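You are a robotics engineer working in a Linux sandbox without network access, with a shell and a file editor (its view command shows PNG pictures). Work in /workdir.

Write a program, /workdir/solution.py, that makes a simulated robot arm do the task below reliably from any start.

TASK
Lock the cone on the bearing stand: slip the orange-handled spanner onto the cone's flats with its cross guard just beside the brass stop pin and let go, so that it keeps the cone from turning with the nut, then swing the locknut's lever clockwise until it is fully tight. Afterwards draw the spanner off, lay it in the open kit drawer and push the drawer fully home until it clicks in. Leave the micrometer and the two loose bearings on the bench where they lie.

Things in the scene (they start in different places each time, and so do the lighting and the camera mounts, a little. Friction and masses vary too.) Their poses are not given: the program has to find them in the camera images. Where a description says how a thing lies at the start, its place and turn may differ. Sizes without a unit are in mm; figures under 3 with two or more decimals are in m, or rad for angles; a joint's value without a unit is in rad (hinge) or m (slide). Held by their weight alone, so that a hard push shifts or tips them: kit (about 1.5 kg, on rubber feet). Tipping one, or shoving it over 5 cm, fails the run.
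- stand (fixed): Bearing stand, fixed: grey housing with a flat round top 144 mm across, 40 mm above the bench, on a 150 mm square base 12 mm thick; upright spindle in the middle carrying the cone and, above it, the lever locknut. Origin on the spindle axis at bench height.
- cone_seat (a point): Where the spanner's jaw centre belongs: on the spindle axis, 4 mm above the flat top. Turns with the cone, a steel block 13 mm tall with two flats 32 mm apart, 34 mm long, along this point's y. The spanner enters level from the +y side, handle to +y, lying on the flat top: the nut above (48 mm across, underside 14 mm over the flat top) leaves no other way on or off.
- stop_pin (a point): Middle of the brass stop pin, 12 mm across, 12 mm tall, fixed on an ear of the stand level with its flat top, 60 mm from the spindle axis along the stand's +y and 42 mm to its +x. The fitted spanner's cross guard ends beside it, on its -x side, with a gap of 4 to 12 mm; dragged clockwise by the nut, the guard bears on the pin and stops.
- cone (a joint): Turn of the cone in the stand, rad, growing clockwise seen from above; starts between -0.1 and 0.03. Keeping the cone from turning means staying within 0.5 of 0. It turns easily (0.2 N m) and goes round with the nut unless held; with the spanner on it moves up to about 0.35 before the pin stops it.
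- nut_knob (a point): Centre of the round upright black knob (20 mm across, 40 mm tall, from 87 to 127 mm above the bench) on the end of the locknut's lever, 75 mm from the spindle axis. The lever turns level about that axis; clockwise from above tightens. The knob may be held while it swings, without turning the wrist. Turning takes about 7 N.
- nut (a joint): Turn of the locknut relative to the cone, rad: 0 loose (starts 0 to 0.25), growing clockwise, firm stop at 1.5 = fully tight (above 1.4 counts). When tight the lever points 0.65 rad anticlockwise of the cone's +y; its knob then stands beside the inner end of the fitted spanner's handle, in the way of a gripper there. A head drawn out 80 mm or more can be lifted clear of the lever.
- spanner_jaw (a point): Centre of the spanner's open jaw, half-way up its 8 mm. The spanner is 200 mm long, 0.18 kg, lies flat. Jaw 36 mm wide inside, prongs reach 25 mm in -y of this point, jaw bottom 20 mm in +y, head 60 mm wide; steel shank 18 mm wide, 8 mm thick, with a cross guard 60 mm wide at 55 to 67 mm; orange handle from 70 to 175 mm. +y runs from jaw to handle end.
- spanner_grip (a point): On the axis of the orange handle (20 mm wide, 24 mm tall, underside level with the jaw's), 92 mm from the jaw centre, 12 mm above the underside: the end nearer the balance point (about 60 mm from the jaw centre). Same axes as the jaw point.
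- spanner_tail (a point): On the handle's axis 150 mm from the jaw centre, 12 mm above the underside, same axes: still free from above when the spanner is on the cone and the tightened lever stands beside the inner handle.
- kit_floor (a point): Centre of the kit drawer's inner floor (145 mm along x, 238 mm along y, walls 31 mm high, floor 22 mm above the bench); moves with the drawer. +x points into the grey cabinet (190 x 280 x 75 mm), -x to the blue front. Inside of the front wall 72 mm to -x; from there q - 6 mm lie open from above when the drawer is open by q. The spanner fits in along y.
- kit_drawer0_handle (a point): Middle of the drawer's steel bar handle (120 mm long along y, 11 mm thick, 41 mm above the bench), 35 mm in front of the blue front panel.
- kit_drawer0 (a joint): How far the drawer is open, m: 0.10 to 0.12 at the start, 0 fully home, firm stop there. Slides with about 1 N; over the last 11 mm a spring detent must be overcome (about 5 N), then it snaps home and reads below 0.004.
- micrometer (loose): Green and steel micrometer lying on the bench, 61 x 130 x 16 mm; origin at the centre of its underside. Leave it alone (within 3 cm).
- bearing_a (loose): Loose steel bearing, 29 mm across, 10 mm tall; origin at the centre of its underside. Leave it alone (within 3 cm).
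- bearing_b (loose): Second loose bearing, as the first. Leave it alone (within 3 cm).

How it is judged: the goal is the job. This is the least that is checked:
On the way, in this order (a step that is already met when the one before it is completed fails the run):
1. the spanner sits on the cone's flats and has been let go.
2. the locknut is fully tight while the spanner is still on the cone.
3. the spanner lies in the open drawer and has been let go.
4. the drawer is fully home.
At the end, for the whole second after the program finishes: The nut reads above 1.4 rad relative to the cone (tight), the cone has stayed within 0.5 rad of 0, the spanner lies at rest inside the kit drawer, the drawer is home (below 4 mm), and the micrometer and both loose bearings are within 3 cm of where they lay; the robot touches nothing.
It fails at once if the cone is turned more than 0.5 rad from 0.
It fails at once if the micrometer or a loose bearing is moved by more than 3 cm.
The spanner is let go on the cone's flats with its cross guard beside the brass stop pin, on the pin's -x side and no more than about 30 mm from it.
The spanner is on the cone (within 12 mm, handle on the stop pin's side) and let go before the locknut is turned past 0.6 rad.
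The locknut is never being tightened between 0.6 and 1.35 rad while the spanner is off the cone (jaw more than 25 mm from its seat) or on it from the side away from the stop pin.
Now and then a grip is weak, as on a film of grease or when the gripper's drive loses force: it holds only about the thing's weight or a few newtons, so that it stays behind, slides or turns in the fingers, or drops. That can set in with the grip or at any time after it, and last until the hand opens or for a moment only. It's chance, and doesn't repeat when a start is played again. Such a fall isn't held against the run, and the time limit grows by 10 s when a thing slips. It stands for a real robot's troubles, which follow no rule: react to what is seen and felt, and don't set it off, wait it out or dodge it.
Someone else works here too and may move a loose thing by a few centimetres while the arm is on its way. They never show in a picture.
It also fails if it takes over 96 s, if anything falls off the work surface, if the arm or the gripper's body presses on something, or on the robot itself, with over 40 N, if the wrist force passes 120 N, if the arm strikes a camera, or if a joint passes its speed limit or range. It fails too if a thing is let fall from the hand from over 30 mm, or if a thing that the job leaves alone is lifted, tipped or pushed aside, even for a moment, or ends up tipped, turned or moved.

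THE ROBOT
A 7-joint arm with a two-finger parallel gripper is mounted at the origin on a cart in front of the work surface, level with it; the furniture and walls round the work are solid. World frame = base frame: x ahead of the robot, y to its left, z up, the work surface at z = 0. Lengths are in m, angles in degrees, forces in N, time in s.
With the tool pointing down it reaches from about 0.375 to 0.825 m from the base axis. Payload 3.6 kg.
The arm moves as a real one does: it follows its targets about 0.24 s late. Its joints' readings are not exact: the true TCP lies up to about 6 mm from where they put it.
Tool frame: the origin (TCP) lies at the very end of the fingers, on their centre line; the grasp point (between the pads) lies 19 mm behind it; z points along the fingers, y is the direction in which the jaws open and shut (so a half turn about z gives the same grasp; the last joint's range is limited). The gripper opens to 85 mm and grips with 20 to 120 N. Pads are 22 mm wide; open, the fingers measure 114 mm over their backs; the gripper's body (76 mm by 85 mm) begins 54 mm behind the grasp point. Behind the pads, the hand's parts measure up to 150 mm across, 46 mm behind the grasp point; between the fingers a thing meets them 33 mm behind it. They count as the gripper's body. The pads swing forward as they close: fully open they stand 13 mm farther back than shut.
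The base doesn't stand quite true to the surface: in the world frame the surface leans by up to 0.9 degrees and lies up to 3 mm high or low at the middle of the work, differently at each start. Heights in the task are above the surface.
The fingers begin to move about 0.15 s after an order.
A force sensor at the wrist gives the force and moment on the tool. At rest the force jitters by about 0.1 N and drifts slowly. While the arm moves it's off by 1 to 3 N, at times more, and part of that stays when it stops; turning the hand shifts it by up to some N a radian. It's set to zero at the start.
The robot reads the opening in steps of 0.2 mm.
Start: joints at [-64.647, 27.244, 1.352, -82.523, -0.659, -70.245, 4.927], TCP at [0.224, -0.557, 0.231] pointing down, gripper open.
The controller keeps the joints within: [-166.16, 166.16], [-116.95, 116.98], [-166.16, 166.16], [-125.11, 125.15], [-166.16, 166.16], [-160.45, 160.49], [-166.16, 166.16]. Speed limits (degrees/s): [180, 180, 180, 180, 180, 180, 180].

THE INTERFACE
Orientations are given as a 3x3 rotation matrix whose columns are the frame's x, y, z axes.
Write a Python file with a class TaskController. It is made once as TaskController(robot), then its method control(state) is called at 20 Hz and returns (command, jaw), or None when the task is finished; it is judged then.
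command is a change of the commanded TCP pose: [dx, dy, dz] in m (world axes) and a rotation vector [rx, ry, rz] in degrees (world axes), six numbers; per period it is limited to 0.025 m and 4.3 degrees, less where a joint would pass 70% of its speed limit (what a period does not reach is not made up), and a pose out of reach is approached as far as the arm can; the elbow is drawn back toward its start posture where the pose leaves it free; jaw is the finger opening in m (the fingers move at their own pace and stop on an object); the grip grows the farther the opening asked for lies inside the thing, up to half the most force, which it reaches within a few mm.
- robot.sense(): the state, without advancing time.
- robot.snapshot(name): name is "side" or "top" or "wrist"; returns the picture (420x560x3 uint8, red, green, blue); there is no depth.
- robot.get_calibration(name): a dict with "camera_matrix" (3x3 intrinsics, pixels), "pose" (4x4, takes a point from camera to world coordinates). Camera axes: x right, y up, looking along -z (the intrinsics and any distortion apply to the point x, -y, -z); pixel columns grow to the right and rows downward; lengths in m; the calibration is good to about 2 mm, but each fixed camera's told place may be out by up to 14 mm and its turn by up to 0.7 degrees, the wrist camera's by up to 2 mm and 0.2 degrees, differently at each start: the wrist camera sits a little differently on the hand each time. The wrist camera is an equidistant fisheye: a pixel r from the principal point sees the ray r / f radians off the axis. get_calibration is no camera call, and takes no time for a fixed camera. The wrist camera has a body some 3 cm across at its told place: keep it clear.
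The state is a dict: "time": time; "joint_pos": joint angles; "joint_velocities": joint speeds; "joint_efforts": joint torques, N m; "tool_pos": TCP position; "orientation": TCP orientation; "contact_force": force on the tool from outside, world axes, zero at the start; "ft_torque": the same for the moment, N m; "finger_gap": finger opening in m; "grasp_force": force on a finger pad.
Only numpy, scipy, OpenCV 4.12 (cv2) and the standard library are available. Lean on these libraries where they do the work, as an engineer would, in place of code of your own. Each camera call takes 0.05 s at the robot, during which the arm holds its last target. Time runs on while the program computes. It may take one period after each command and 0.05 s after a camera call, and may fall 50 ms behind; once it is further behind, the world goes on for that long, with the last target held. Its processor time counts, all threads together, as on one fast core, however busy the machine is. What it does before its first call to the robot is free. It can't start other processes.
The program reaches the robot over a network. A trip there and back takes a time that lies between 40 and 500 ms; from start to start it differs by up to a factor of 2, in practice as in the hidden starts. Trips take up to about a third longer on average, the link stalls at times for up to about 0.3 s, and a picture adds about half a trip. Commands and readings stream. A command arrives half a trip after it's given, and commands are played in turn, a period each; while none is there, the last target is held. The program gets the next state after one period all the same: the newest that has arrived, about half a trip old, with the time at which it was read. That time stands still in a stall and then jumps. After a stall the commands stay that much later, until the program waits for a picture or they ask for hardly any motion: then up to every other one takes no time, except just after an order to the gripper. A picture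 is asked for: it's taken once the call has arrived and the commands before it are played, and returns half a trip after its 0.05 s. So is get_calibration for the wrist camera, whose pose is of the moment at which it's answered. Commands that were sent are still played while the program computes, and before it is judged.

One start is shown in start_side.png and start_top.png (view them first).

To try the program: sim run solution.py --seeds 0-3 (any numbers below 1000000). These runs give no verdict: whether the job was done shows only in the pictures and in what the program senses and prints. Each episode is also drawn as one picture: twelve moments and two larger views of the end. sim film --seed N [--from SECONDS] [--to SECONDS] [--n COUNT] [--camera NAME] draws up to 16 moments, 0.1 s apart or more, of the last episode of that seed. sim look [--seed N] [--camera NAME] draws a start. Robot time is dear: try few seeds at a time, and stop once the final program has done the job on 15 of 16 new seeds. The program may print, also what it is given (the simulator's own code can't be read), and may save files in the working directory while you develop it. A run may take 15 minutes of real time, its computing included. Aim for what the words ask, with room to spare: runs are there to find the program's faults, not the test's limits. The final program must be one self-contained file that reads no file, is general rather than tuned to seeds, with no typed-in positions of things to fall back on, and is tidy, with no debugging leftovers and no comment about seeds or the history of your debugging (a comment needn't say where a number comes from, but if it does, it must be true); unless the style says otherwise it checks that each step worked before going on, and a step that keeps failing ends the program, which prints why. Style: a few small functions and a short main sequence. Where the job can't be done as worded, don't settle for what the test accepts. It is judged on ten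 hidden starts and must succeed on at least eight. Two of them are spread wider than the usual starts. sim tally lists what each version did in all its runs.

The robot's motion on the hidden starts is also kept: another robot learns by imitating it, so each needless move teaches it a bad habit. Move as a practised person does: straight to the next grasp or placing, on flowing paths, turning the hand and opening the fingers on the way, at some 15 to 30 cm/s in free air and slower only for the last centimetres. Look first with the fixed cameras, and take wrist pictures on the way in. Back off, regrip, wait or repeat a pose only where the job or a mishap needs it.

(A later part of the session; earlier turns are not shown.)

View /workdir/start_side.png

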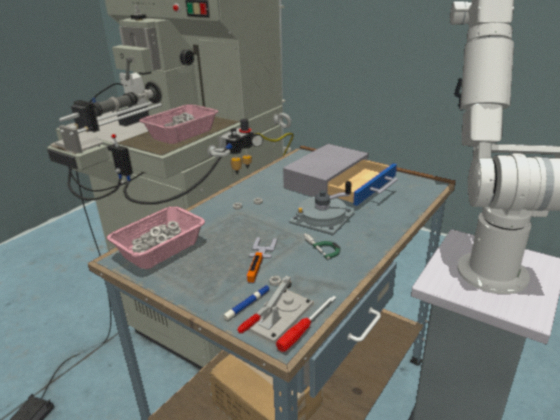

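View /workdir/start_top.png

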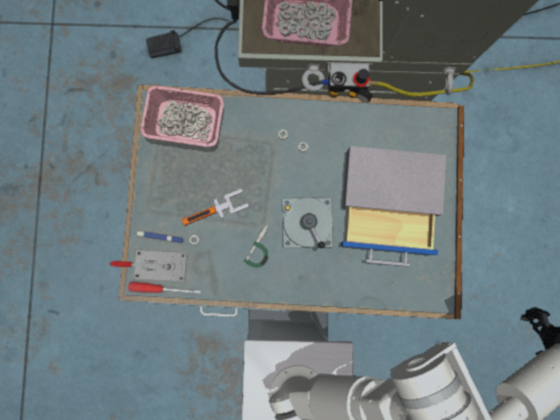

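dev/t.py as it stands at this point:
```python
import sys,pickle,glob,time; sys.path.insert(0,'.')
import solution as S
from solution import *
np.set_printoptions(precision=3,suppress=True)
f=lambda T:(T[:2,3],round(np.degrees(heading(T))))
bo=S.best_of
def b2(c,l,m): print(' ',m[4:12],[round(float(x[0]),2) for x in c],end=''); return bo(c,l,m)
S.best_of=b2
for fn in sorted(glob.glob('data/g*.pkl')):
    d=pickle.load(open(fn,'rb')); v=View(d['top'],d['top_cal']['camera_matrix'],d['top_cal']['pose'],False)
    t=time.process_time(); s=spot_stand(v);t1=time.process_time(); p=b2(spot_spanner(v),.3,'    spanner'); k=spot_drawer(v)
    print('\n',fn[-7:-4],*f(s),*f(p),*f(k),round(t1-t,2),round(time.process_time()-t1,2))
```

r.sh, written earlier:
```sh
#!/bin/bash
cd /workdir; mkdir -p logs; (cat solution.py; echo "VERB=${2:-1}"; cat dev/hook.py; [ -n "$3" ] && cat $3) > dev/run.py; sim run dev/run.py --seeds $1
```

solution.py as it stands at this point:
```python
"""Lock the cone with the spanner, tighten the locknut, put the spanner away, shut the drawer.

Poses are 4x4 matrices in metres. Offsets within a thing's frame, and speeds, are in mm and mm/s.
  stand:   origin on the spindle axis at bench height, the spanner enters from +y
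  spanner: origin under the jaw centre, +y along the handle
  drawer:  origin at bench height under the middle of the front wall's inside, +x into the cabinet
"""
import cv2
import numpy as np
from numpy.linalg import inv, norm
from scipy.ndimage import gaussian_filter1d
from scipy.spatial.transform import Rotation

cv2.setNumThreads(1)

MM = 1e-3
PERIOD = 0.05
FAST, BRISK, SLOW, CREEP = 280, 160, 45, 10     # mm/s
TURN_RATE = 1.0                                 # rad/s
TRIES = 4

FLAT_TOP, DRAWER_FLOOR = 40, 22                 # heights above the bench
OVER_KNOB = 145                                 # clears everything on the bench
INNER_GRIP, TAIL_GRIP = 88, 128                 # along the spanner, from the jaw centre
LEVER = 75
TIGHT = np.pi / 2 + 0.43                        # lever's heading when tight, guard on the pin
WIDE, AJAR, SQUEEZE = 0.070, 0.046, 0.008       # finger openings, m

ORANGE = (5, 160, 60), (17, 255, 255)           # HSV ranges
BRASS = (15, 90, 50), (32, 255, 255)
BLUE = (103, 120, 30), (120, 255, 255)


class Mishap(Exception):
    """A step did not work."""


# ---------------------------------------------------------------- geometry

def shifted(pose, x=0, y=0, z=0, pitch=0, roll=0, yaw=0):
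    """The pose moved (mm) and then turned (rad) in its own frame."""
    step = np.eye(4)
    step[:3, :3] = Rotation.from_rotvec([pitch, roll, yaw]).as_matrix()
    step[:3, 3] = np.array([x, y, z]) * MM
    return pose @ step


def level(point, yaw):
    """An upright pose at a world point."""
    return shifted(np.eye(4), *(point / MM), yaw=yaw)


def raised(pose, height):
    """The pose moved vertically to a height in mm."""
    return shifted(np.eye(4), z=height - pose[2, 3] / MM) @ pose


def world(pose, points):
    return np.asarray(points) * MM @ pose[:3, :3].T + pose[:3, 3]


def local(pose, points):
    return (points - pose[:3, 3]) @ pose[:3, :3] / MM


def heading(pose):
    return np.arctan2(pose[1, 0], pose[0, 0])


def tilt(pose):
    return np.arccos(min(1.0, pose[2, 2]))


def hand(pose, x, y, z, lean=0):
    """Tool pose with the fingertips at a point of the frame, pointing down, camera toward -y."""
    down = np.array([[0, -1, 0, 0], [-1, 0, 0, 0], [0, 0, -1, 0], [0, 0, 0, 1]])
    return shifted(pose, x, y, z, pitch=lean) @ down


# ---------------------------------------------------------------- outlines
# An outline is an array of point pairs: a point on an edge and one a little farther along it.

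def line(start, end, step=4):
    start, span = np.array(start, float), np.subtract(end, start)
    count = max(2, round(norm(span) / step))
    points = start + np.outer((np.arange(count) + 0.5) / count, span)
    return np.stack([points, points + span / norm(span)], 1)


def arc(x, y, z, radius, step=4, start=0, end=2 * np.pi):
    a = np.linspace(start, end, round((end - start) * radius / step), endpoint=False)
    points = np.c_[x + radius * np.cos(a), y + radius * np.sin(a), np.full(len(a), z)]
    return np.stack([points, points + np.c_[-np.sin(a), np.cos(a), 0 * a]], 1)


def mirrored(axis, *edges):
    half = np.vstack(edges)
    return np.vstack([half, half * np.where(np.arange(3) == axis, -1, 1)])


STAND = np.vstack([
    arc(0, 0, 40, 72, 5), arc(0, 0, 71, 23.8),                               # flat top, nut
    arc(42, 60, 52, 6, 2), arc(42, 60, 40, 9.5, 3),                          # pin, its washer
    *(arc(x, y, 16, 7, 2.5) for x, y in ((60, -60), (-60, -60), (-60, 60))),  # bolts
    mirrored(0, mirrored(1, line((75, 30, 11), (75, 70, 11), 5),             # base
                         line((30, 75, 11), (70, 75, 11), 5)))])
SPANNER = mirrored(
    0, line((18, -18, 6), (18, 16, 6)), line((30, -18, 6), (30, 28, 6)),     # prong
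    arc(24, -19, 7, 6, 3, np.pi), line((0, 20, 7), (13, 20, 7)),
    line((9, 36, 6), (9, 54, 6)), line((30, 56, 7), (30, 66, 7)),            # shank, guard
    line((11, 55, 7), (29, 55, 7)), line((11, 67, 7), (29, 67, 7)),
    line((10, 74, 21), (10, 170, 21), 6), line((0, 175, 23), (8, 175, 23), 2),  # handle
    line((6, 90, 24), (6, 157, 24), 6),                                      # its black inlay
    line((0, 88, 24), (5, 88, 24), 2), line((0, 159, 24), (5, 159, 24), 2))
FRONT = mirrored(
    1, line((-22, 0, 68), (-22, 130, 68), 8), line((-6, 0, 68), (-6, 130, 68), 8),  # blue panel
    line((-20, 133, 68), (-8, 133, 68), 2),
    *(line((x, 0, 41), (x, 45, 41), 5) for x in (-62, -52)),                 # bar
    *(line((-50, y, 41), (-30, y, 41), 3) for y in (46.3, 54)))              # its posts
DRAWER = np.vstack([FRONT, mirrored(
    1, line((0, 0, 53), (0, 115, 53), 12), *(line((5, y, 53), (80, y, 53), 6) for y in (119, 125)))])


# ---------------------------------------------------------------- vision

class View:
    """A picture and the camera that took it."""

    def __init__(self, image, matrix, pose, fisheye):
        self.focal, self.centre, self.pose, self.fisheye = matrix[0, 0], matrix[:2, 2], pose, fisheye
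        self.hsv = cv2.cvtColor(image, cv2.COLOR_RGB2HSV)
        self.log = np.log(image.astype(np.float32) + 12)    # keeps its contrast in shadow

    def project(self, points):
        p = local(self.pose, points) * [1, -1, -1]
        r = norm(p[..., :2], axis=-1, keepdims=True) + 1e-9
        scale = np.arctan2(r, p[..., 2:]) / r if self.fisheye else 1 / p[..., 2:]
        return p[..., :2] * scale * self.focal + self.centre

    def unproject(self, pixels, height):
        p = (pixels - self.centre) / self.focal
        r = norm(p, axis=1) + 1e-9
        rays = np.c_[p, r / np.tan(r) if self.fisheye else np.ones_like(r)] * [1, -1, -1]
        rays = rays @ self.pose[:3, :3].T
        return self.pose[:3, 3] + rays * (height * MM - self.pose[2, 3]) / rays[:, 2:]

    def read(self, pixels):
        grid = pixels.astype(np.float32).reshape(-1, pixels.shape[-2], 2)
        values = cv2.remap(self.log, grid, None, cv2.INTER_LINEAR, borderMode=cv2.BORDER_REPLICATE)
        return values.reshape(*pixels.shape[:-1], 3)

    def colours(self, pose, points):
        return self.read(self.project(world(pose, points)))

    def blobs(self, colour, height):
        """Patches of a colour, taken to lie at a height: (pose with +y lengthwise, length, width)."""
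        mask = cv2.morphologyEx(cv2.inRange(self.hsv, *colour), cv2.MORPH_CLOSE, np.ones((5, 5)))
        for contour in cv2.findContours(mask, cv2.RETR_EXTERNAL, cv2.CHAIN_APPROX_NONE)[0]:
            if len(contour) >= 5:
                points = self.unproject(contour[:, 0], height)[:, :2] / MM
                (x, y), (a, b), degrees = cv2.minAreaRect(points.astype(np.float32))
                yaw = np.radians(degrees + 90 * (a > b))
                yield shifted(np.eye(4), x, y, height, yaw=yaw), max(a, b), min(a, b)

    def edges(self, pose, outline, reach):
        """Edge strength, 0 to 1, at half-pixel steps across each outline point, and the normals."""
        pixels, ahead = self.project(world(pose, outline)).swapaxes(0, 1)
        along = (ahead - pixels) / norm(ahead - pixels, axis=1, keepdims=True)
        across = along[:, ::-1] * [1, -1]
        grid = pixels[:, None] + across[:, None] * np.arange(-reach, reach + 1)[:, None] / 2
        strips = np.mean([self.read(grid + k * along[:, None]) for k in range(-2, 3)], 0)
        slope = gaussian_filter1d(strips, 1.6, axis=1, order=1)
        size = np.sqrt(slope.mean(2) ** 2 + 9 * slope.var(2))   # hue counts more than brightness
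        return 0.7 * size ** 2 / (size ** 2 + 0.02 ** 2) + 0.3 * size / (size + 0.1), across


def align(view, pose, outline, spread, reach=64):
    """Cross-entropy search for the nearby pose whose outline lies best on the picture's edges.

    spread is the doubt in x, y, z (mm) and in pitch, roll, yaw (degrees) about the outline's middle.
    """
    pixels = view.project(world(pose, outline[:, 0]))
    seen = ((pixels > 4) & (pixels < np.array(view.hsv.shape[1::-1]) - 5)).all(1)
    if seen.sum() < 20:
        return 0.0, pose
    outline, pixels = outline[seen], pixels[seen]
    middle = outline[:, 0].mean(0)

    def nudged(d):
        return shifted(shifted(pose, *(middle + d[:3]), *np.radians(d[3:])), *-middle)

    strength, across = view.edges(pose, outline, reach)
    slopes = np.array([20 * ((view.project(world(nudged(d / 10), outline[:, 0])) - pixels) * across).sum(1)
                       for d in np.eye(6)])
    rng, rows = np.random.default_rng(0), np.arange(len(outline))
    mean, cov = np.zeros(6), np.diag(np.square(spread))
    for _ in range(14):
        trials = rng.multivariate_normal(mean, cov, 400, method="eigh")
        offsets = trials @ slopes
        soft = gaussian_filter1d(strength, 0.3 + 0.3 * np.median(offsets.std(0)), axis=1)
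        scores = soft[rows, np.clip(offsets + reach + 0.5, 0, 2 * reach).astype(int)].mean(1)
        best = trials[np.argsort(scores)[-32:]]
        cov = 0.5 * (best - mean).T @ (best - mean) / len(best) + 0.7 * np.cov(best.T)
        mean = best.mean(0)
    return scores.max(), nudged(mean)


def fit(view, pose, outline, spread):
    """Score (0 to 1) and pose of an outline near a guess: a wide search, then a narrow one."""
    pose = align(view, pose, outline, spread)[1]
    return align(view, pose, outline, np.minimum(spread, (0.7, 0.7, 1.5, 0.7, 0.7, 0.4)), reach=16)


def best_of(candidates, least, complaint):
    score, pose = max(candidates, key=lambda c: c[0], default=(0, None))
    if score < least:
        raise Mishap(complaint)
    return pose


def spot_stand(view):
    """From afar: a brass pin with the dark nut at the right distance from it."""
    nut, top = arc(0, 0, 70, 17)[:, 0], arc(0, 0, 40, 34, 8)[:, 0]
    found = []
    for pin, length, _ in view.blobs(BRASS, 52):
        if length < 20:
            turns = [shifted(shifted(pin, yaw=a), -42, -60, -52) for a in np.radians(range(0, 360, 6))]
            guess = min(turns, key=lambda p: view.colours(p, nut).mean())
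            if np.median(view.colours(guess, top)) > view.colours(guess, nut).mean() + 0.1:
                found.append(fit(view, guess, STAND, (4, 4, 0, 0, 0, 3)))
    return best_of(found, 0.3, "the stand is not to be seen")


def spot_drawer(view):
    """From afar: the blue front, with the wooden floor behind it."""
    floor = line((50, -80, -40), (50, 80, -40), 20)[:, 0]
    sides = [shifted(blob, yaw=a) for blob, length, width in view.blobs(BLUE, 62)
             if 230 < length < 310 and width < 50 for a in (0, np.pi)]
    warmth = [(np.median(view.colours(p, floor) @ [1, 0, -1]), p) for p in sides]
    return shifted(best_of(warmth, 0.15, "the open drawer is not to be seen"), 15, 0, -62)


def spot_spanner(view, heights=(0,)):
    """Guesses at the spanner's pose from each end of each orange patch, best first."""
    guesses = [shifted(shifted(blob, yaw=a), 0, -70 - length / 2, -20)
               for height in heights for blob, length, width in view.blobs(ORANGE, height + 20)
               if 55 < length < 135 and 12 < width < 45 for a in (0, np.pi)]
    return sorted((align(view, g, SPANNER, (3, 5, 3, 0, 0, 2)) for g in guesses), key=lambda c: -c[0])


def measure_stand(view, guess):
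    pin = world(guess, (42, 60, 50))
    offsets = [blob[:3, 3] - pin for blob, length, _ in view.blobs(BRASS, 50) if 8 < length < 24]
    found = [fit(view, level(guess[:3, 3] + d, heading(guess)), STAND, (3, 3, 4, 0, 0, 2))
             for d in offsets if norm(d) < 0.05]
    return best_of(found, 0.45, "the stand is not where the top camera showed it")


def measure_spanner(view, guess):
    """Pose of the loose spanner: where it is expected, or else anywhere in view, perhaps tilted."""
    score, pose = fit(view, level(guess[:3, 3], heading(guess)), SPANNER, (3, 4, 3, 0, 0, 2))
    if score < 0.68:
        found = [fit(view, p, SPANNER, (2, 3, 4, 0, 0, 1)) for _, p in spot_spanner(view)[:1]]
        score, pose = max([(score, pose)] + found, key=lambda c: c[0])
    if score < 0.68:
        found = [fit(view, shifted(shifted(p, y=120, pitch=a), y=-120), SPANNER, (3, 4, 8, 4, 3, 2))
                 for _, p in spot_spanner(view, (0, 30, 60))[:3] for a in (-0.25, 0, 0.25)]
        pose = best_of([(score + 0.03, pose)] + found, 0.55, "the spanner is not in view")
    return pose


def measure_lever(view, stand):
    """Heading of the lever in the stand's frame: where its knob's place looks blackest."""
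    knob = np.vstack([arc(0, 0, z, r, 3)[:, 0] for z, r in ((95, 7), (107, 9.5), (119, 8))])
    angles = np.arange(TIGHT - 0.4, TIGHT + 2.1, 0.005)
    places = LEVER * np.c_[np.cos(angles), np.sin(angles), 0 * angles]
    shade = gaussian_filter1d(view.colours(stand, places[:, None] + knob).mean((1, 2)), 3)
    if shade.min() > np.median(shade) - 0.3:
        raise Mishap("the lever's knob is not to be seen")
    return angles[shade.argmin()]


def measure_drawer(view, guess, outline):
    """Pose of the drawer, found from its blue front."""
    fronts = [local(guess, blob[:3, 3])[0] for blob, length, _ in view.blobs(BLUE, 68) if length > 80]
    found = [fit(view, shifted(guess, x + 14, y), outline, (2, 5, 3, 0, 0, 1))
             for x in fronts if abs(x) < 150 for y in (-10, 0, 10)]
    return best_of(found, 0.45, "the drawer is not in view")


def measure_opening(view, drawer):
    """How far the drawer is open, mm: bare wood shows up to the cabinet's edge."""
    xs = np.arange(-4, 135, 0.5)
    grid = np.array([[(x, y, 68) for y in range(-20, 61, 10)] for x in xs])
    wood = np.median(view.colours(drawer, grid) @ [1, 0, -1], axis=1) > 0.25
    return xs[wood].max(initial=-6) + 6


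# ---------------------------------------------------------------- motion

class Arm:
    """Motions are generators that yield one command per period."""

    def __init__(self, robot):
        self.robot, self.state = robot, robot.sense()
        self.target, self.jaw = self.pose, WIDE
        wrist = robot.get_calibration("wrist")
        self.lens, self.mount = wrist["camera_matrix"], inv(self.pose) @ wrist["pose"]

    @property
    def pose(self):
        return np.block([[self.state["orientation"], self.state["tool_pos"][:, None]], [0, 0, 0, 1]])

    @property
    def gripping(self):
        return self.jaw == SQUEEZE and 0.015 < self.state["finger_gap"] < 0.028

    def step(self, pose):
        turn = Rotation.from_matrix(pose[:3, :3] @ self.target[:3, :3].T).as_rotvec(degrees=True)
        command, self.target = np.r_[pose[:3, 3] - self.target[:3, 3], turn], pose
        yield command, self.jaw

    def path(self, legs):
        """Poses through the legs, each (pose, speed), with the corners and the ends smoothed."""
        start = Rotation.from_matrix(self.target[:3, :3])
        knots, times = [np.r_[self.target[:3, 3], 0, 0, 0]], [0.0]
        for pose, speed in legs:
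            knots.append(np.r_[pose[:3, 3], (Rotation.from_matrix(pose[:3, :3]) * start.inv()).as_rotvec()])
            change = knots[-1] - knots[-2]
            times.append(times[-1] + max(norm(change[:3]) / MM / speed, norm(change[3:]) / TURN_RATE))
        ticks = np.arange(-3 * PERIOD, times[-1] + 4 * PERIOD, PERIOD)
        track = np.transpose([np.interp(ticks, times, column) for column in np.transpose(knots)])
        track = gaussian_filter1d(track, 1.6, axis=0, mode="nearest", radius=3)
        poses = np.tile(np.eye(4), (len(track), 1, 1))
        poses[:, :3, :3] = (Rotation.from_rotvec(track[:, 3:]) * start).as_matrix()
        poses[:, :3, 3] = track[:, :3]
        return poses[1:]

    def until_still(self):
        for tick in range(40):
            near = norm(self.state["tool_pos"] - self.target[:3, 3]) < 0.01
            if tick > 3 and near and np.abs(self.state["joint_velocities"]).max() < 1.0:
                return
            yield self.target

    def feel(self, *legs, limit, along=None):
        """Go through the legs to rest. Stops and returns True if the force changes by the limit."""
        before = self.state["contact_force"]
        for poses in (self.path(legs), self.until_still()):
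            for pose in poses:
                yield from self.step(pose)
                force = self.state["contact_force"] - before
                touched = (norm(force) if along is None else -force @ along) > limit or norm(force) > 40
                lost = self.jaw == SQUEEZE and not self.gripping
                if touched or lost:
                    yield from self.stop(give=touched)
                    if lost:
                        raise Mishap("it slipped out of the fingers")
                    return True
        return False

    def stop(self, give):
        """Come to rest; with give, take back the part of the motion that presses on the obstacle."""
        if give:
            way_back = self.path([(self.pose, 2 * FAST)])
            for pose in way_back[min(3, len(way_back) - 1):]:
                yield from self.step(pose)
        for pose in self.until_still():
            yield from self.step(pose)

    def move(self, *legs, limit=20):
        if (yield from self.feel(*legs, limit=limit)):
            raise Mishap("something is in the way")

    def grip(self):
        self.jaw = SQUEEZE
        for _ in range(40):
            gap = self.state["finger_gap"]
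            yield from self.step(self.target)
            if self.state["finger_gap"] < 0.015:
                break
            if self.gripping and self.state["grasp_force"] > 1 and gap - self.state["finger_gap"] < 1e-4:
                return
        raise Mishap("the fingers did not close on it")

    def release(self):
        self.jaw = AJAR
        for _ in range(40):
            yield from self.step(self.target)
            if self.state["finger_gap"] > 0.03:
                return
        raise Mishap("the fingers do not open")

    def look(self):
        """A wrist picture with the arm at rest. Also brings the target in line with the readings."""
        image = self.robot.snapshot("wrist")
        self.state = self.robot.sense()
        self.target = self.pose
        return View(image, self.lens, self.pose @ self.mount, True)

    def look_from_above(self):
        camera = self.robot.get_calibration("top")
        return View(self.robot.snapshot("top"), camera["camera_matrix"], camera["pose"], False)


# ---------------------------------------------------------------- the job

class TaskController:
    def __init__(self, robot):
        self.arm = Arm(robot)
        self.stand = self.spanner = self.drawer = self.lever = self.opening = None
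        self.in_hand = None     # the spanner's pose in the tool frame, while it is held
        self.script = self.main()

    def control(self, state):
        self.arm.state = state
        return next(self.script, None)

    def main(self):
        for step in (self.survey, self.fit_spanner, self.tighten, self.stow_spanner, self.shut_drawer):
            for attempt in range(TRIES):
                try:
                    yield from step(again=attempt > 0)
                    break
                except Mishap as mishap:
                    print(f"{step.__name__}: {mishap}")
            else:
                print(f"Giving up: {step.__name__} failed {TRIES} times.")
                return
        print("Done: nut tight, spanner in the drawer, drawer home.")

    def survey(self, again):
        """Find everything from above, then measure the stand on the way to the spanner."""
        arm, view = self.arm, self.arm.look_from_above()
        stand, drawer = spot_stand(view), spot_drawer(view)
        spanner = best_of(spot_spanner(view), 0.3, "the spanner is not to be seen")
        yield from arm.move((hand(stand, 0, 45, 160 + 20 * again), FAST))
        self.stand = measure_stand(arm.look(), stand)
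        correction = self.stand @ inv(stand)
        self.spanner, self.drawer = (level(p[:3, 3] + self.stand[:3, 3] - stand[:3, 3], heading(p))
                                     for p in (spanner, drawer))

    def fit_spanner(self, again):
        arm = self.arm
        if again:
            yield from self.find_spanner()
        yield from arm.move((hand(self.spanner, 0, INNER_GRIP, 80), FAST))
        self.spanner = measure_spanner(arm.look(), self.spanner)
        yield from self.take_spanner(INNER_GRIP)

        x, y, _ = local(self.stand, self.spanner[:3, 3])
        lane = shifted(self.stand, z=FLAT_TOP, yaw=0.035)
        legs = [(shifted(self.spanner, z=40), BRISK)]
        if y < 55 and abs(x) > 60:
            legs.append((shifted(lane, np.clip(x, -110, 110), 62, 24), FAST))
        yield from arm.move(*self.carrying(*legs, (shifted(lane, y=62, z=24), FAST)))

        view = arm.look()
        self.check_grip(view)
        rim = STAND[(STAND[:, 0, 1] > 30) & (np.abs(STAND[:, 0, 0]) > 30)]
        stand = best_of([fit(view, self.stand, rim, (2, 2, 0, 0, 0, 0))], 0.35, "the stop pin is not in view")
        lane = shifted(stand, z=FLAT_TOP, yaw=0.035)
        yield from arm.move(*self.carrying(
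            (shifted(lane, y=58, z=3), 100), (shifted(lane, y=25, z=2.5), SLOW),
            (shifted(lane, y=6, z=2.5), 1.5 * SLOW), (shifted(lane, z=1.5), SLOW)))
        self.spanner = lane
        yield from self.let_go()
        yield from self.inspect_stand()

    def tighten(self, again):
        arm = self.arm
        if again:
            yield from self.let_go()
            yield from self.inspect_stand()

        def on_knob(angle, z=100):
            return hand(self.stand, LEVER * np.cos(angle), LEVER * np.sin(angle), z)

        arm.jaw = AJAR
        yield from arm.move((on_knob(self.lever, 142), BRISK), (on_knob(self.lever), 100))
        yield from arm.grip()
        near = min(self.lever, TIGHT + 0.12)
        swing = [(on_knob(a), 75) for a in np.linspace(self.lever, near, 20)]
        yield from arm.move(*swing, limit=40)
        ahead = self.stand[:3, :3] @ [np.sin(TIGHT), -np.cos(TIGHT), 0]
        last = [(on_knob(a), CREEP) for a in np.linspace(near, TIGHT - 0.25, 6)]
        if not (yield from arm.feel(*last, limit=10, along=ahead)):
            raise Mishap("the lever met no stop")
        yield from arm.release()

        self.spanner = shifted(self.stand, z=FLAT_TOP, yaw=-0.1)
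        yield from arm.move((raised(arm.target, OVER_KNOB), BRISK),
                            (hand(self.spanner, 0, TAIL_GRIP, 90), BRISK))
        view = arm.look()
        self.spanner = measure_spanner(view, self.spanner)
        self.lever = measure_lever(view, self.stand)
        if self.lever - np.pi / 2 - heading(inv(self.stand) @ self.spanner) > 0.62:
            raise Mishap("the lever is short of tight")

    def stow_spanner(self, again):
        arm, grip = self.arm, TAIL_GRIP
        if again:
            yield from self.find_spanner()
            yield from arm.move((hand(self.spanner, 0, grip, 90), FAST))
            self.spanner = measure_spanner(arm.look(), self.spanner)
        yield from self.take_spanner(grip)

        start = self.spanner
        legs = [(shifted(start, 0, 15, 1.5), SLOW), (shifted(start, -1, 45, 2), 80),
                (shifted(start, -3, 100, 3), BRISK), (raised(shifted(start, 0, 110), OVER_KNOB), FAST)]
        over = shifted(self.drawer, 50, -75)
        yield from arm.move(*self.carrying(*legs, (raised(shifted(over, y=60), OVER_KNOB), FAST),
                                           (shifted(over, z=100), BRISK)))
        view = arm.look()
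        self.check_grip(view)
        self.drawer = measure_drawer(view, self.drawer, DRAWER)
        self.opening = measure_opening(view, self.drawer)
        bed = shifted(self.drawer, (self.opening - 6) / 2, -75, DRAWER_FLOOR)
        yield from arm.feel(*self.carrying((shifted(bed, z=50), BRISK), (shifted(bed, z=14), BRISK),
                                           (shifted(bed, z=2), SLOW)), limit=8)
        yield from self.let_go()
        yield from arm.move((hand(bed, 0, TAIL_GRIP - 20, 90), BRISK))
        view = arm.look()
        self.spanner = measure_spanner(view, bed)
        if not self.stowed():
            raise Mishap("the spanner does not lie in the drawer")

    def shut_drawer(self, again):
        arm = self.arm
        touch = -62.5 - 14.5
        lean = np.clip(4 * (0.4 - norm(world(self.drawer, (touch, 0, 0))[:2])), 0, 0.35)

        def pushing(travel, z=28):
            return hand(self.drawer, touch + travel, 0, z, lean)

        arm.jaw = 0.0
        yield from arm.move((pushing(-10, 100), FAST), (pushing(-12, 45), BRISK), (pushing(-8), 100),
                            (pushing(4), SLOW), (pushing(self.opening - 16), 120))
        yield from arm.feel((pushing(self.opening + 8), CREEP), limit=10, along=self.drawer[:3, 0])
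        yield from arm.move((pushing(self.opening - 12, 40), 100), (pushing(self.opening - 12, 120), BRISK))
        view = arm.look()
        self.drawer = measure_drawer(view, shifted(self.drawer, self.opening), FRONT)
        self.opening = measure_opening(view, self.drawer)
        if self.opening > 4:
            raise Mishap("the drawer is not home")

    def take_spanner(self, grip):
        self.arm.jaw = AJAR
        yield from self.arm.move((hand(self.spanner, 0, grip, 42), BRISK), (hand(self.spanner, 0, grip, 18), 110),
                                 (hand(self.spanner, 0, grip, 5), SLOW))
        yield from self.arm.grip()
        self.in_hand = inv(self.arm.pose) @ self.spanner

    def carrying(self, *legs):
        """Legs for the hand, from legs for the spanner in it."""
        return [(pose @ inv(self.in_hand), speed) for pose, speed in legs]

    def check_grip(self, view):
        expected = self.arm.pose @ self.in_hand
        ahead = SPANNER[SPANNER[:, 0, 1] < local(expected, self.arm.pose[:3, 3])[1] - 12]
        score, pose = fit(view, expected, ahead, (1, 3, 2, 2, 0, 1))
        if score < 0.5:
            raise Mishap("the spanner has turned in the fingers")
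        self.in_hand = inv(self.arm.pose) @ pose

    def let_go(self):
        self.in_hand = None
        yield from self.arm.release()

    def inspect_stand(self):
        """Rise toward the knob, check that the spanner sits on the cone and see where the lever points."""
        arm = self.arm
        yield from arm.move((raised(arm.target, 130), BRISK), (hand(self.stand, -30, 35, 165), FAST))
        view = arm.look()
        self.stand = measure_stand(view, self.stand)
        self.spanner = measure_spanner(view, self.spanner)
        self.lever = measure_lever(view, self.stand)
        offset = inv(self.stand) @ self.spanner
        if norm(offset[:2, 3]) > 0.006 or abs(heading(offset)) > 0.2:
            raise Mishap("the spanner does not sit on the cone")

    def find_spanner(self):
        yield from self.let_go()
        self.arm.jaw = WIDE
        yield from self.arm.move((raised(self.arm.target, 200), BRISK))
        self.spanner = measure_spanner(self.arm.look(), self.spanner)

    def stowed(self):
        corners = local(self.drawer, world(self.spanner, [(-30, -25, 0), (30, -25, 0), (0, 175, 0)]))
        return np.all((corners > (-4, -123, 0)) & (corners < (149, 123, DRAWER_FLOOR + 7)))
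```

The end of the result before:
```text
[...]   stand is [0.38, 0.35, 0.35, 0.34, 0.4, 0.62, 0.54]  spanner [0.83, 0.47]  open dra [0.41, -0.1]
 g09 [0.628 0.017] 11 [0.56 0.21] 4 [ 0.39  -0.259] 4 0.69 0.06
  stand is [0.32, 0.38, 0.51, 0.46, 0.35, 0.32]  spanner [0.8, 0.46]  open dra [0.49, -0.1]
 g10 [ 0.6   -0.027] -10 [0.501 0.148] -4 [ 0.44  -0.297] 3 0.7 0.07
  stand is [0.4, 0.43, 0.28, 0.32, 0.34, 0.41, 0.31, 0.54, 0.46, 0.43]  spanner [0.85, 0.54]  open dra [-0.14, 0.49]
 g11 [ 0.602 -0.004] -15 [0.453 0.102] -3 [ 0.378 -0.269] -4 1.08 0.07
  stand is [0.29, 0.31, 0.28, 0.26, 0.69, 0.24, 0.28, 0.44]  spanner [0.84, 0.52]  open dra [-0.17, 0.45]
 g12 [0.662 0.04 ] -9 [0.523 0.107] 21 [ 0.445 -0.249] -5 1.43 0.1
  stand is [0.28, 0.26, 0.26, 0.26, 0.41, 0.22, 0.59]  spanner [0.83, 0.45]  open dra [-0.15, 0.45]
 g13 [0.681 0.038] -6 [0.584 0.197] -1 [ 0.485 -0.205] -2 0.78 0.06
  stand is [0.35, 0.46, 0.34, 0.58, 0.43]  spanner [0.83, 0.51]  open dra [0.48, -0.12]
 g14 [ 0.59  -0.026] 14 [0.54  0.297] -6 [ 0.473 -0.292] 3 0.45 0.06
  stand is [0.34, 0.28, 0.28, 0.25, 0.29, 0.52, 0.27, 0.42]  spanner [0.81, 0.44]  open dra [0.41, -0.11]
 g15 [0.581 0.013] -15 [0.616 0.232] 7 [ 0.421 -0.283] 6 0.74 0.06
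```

```bash
cd /workdir; python3 - <<'E'
s=open('solution.py').read()
i=s.index('def spot_stand'); j=s.index('def spot_drawer')
s=s[:i]+'''def spot_stand(view):
    """From afar: a brass pin in grey surroundings, with the dark nut at the right distance from it."""
    nut, top, around = (arc(0, 0, z, r, 8)[:, 0] for z, r in ((70, 17), (40, 34), (0, 20)))

    def contrast(pose):
        return (np.percentile(view.colours(pose, top).mean(1), 30)
                - np.percentile(view.colours(pose, nut).mean(1), 85))

    turns = [shifted(shifted(np.eye(4), yaw=a), -42, -60, -52) for a in np.radians(range(0, 360, 5))]
    pins = [pin for pin, length, _ in view.blobs(BRASS, 52)
            if length < 20 and np.percentile(view.colours(pin, around) @ WARMTH, 85) < 0.15]
    guesses = sorted((max(pin @ turns, key=contrast) for pin in pins), key=contrast)
    return best_of([fit(view, g, STAND, (3, 3, 0, 0, 0, 3)) for g in guesses[-2:] if contrast(g) > 0.1],
                   0.4, "the stand is not to be seen")


'''+s[j:]
s=s.replace("@ [1, 0, -1]","@ WARMTH").replace("BLUE = (103, 120, 30), (120, 255, 255)\n","BLUE = (103, 120, 30), (120, 255, 255)\nWARMTH = 1, 0, -1                               # red less blue\n")
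open('solution.py','w').write(s)
E
OMP_NUM_THREADS=1 python3 dev/t.py | cut -c1-100; dev/r.sh 0-1
```

```text
  stand is [0.6]  spanner [0.83, 0.45]  open dra [-0.15, 0.48]
 g00 [0.582 0.072] -14 [0.629 0.226] 7 [ 0.485 -0.29 ] -8 0.19 0.07
  stand is [0.56]  spanner [0.82, 0.45]  open dra [0.51, -0.12]
 g01 [0.57  0.004] -13 [0.64  0.222] 1 [ 0.442 -0.308] 2 0.14 0.06
  stand is [0.55]  spanner [0.79, 0.47]  open dra [0.55, -0.06]
 g02 [0.562 0.057] 15 [0.483 0.228] -16 [ 0.372 -0.249] 3 0.16 0.06
  stand is [0.62]  spanner [0.82, 0.54]  open dra [0.49, -0.14]
 g03 [ 0.53  -0.052] 4 [0.593 0.151] -25 [ 0.373 -0.308] 1 0.13 0.07
  stand is [0.59]  spanner [0.82, 0.45]  open dra [0.35, -0.14]
 g04 [0.534 0.006] -14 [0.625 0.138] 15 [ 0.465 -0.256] 3 0.13 0.06
  stand is [0.57]  spanner [0.82, 0.45]  open dra [0.35, -0.09]
 g05 [0.498 0.027] -6 [0.657 0.115] 17 [ 0.44  -0.257] 6 0.13 0.07
  stand is [0.63]  spanner [0.81, 0.46]  open dra [0.42, -0.12]
 g06 [0.662 0.015] -2 [0.523 0.104] -3 [ 0.456 -0.278] 7 0.1 0.06
  stand is [0.63]  spanner [0.81, 0.45]  open dra [-0.15, 0.4]
 g07 [0.525 0.001] -7 [0.565 0.157] -15 [ 0.493 -0.254] -2 0.15 0.05
  stand is [0.6]  spanner [0.82, 0.47]  open dra [-0.06, 0.41]
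 g08 [0.629 0.144] 10 [0.456 0.156] -20 [ 0.497 -0.178] -6 0.12 0.07
  stand is [0.62]  spanner [0.83, 0.47]  open dra [0.41, -0.1]
 g09 [0.629 0.019] 10 [0.56 0.21] 4 [ 0.39  -0.259] 4 0.11 0.06
  stand is [0.51]  spanner [0.8, 0.46]  open dra [0.49, -0.1]
 g10 [ 0.599 -0.028] -10 [0.501 0.148] -4 [ 0.44  -0.297] 3 0.12 0.07
  stand is [0.33, 0.54]  spanner [0.85, 0.54]  open dra [-0.14, 0.49]
 g11 [ 0.602 -0.003] -15 [0.453 0.102] -3 [ 0.378 -0.269] -4 0.22 0.07
  stand is [0.69]  spanner [0.84, 0.52]  open dra [-0.17, 0.45]
 g12 [0.662 0.039] -9 [0.523 0.107] 21 [ 0.445 -0.249] -5 0.2 0.12
  stand is [0.59]  spanner [0.83, 0.45]  open dra [-0.15, 0.45]
 g13 [0.681 0.037] -6 [0.584 0.197] -1 [ 0.485 -0.205] -2 0.17 0.06
  stand is [0.58]  spanner [0.83, 0.51]  open dra [0.48, -0.12]
 g14 [ 0.587 -0.024] 12 [0.54  0.297] -6 [ 0.473 -0.292] 3 0.11 0.05
  stand is [0.53]  spanner [0.81, 0.44]  open dra [0.41, -0.11]
 g15 [0.581 0.014] -15 [0.616 0.232] 7 [ 0.421 -0.283] 6 0.12 0.06
seed 0: ran (66.98 s, 1.02 s of it while the program computed)
  peaks (forces smoothed over 0.04 s; joint_speed as a share of its limit): {'wrist_N': 48.8, 'joint_speed': 0.27}
  printed:
      t=5.5 v0 n=284 sc=0.65 [578.6  79.1   2.5] [ -0.    0.  -14.2]  d [-0.  -0.5  2.5] [-0.  -0.   0.1]
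      t=8.8 v1 n=156 sc=0.82 [618.8 231.8   5. ] [-0. -0.  7.]  d [-8.9 -2.2 19.9] [-0.  -0.   0.2]
      t=12.8 v2 n=86 sc=0.69 [591.  141.4  57.9] [  4.9  -0.5 -12.3]  d [-1.1  1.5 -8.6] [ 4.9  0.  -0.1]
      t=12.8 v2 n=109 sc=0.65 [576.2  79.1   2.5] [ -0.    0.  -14.2]  d [-2.3 -0.5  0. ] [-0. -0.  0.]
      t=16.9 v3 n=284 sc=0.62 [578.8  78.7   2.3] [  0.  -0. -14.]  d [ 0.  -0.5  2.3] [ 0.  -0.   0.2]
      t=16.9 v3 n=156 sc=0.70 [578.5  78.7  44.1] [ -0.    0.  -11.9]  d [2.3 0.1 1.6] [-0.   0.   0.3]
       measure_lever 1.935
    log 579_79
    tighten: something is in the way
      t=23.0 v4 n=284 sc=0.60 [579.   79.2   2.4] [  0.  -0. -14.]  d [-0.3 -0.3  2.4] [0. 0. 0.]
      t=23.0 v4 n=156 sc=0.36 [579.4  87.9  46.7] [ -0.    0.  -14.1]  d [-1.   9.1  2.6] [-0.  -0.  -2.2]
      t=23.0 v4 n=156 sc=0.49 [680.6 353.5 -10.3] [ -0.   -0.  160.6]  d [ 2.3 -1.9 -3.3] [0.  0.  1.2]
      t=23.0 v4 n=156 sc=0.57 [580.5  83.1  41.6] [ -7.8  -1.6 -20.3]  d [  1.    8.3 -31. ] [ 6.9 -2.7 -1.2]
      t=23.0 v4 n=156 sc=0.61 [578.7  79.1  43.1] [  0.8   0.1 -19.2]  d [ 0.6 -0.3 -0.9] [0.7 0.3 0.4]
      t=23.0 v4 n=156 sc=0.60 [579.3  79.4  41.7] [  0.6  -1.5 -19.4]  d [ 1.1  3.3 27.4] [-13.5  -1.4   0.3]
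      t=23.0 v4 n=156 sc=0.57 [580.4  82.7  43.4] [ -8.2  -1.1 -20.2]  d [  1.1   9.  -30.3] [ 6.4 -2.3 -1. ]
      t=23.0 v4 n=156 sc=0.61 [578.8  79.1  42.4] [  0.9   0.5 -19. ]  d [ 0.8  1.1 -2.9] [0.8 0.7 0.5]
      t=23.0 v4 n=156 sc=0.61 [579.2  79.4  41.9] [  0.5  -2.5 -19.6]  d [ 1.1  4.3 26. ] [-13.4  -2.3   0.2]
      t=23.0 v4 n=156 sc=0.58 [656.5 305.4  83. ] [  1.7 -10.8 160. ]  d [  2.3  -3.9 -13.3] [ 7.  -2.5  0.2]
      t=23.0 v4 n=156 sc=0.58 [654.5 301.4  85.3] [  3.4  -8.2 160. ]  d [ 2.8  1.1 20.1] [-5.3 -3.4  0.4]
      t=23.0 v4 n=156 sc=0.51 [656.8 299.9  26.8] [  3.4   8.9 160.1]  d [ 0.2 -4.1 -8. ] [-7.7 -1.2  0.7]
       measure_lever 1.405
    tighten: the lever met no stop
      t=34.8 v5 n=284 sc=0.61 [578.2  80.    2.6] [  0.   -0.  -13.7]  d [-0.9 -0.4  2.6] [0.  0.  0.3]
      t=34.8 v5 n=156 sc=0.59 [578.3  79.6  44.6] [  0.   -0.  -19.4]  d [-0.5  0.4  1.5] [ 0.   0.  -0.3]
      t=34.8 v5 n=156 sc=0.48 [677.3 356.6 -13.4] [  0.    0.  162.1]  d [-0.3 -1.1 -0.3] [-0. -0.  0.]
      t=34.8 v5 n=156 sc=0.56 [579.   82.3  45.2] [ -7.7   1.8 -19.8]  d [ -0.3   6.6 -29.3] [ 6.4  0.5 -0.3]
      t=34.8 v5 n=156 sc=0.60 [578.5  80.1  40.4] [  1.7   0.  -19.5]  d [-0.1  0.7 -5.1] [ 1.7  0.3 -0. ]
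      t=34.8 v5 n=156 sc=0.59 [578.8  80.3  39.7] [  1.2  -3.5 -19.8]  d [ 0.1  3.2 23.9] [-12.5  -3.3   0.1]
      t=34.8 v5 n=156 sc=0.56 [579.1  82.4  45. ] [ -7.8   2.  -19.7]  d [  0.5   7.1 -28.8] [ 6.4  0.7 -0.2]
      t=34.8 v5 n=156 sc=0.60 [578.4  80.   40.5] [  1.7  -0.4 -19.5]  d [ 0.6  1.  -4.6] [ 1.8 -0.1 -0. ]
      t=34.8 v5 n=156 sc=0.59 [578.8  80.2  39.8] [  1.2  -3.9 -19.8]  d [ 0.9  3.7 24.3] [-12.5  -3.7   0.1]
      t=34.8 v5 n=156 sc=0.60 [660.1 306.6  87.1] [-11.2 -12.  159. ]  d [ -0.6 -12.4 -12.2] [4.5 6.2 1.1]
      t=34.8 v5 n=156 sc=0.58 [650.6 305.8  67.2] [ 17.1 -10.4 160.5]  d [ 8.  -7.2  1. ] [ -5.  -13.1   2.1]
      t=34.8 v5 n=156 sc=0.48 [658.7 295.4  16.3] [  5.1  13.9 157.6]  d [ -3.2  -9.  -18.6] [-3.9 -2.  -1. ]
       measure_lever 0.4
      t=41.0 v6 n=156 sc=0.75 [577.2  79.8  41.7] [  0.   -0.  -19.7]  d [-0.9 -0.6 -1. ] [ 0.   0.  -0.3]
       measure_lever 0.43
    stow_spanner: it slipped out of the fingers
      t=47.0 v7 n=156 sc=0.93 [576.3  79.2  46.1] [  0.   -0.  -19.5]  d [-0.6 -0.8  4.5] [ 0.  -0.   0.2]
      t=48.5 v8 n=156 sc=0.78 [577.1  79.6  40.5] [ -0.    0.  -19.7]  d [ 0.6  0.7 -5.6] [-0.  -0.  -0.2]
      t=55.0 v9 n=112 sc=0.88 [ 520.3 -365.7  108.5] [-2.5  0.2 -8.2]  d [-0.3 -1.1  5.6] [-2.5 -0.   0.1]
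      t=55.0 v9 n=208 sc=0.53 [ 490.4 -290.5    6. ] [-0.   0.  -9.9]  d [0.1 4.  3.5] [-0.   0.  -1.6]
      t=55.0 v9 n=208 sc=0.52 [ 492.5 -289.6    7. ] [-0.   0.  -8.1]  d [ 2.  -4.8  4.4] [-0.  -0.   0.2]
      t=55.0 v9 n=208 sc=0.52 [ 495.3 -287.6   14.3] [-0.   0.  -7.8]  d [  4.5 -12.4  11.8] [-0.   0.   0.5]
       measure_opening 107.5
      t=58.2 v10 n=156 sc=0.88 [ 528.6 -372.9   22.8] [ -0.   0. -10.]  d [ 1.   0.4 -5.2] [-0.  -0.  -0.1]
      t=65.5 v11 n=140 sc=0.56 [ 601.  -307.7   10.3] [-0.   0.  -8.6]  d [ 6.7 12.1  4.3] [-0.   0.   1.3]
      t=65.5 v11 n=140 sc=0.55 [ 601.  -307.9   10.6] [-0.   0.  -8.7]  d [6.7 1.8 4.6] [ 0.  -0.   1.2]
      t=65.5 v11 n=140 sc=0.56 [ 605.7 -298.2   -8. ] [-0.   0.  -8.6]  d [  9.6   2.2 -14. ] [0.  0.  1.2]
       measure_opening 0.0
    Done: nut tight, spanner in the drawer, drawer home.
seed 1: ran (31.75 s, 0.49 s of it while the program computed)
  peaks (forces smoothed over 0.04 s; joint_speed as a share of its limit): {'wrist_N': 8.92, 'joint_speed': 0.35}
  printed:
      t=5.3 v0 n=284 sc=0.59 [577.2  46.   -0. ] [-0.  -0.  15.3]  d [ 0.7  0.2 -0. ] [-0.  -0.   0.4]
      t=7.3 v1 n=156 sc=0.49 [490.4 219.9 -24.7] [ -0.    0.  -16.9]  d [-7.  2. -1.] [-0.  0. -1.]
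      t=7.3 v1 n=156 sc=0.80 [492.9 214.1  -0.5] [  0.   -0.  -15.8]  d [ 0.1  0.1 -0.4] [ 0. -0.  0.]
      t=12.4 v2 n=86 sc=0.68 [560.2 104.6  66.3] [-3.3 -0.5 17.5]  d [ 0.9 -1.   2.5] [-3.3  0.   0.2]
      t=12.4 v2 n=109 sc=0.56 [575.7  45.3  -0. ] [-0.  -0.  15.3]  d [-1.7 -0.3 -0. ] [-0.  0. -0.]
      t=16.6 v3 n=284 sc=0.58 [577.6  45.3   0.7] [-0.  -0.  15.2]  d [0.3 0.6 0.7] [-0.   0.  -0.1]
      t=16.6 v3 n=156 sc=0.71 [577.6  45.2  39.4] [-0.  -0.  17.1]  d [ 1.8 -0.7 -0.6] [-0.  -0.  -0.1]
       measure_lever 0.03
    tighten: the fingers did not close on it
      t=20.5 v4 n=284 sc=0.60 [577.6  45.4   1.1] [-0.  -0.  15.2]  d [0.5 0.4 1.1] [-0.  0.  0.]
      t=20.5 v4 n=156 sc=0.71 [577.7  45.2  39.8] [ 0.   0.  17.1]  d [0.1 0.  0.4] [ 0.  0. -0.]
       measure_lever 0.03
    log 578_45
    tighten: the fingers did not close on it
      t=24.4 v5 n=284 sc=0.59 [577.6  45.4   1. ] [-0.  -0.  15.3]  d [0.2 0.5 1. ] [-0.   0.   0.1]
      t=24.4 v5 n=156 sc=0.71 [577.5  45.3  39.3] [-0.  -0.  17.1]  d [-0.2  0.2 -0.5] [-0.  0.  0.]
       measure_lever 0.03
    tighten: the fingers did not close on it
      t=28.4 v6 n=284 sc=0.59 [577.7  45.3   1.2] [ 0.   0.  15.2]  d [0.2 0.6 1.2] [ 0.  -0.  -0.1]
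      t=28.4 v6 n=156 sc=0.71 [577.7  45.1  39.8] [ 0.   0.  17.1]  d [ 0.2 -0.3  0.5] [ 0.  0. -0.]
       measure_lever 0.03
    tighten: the fingers did not close on it
    Giving up: tighten failed 4 times.
seed 0 drawn, picture: /workdir/pics/film_24_0.png
seed 1 drawn, picture: /workdir/pics/film_24_1.png
2 run
```

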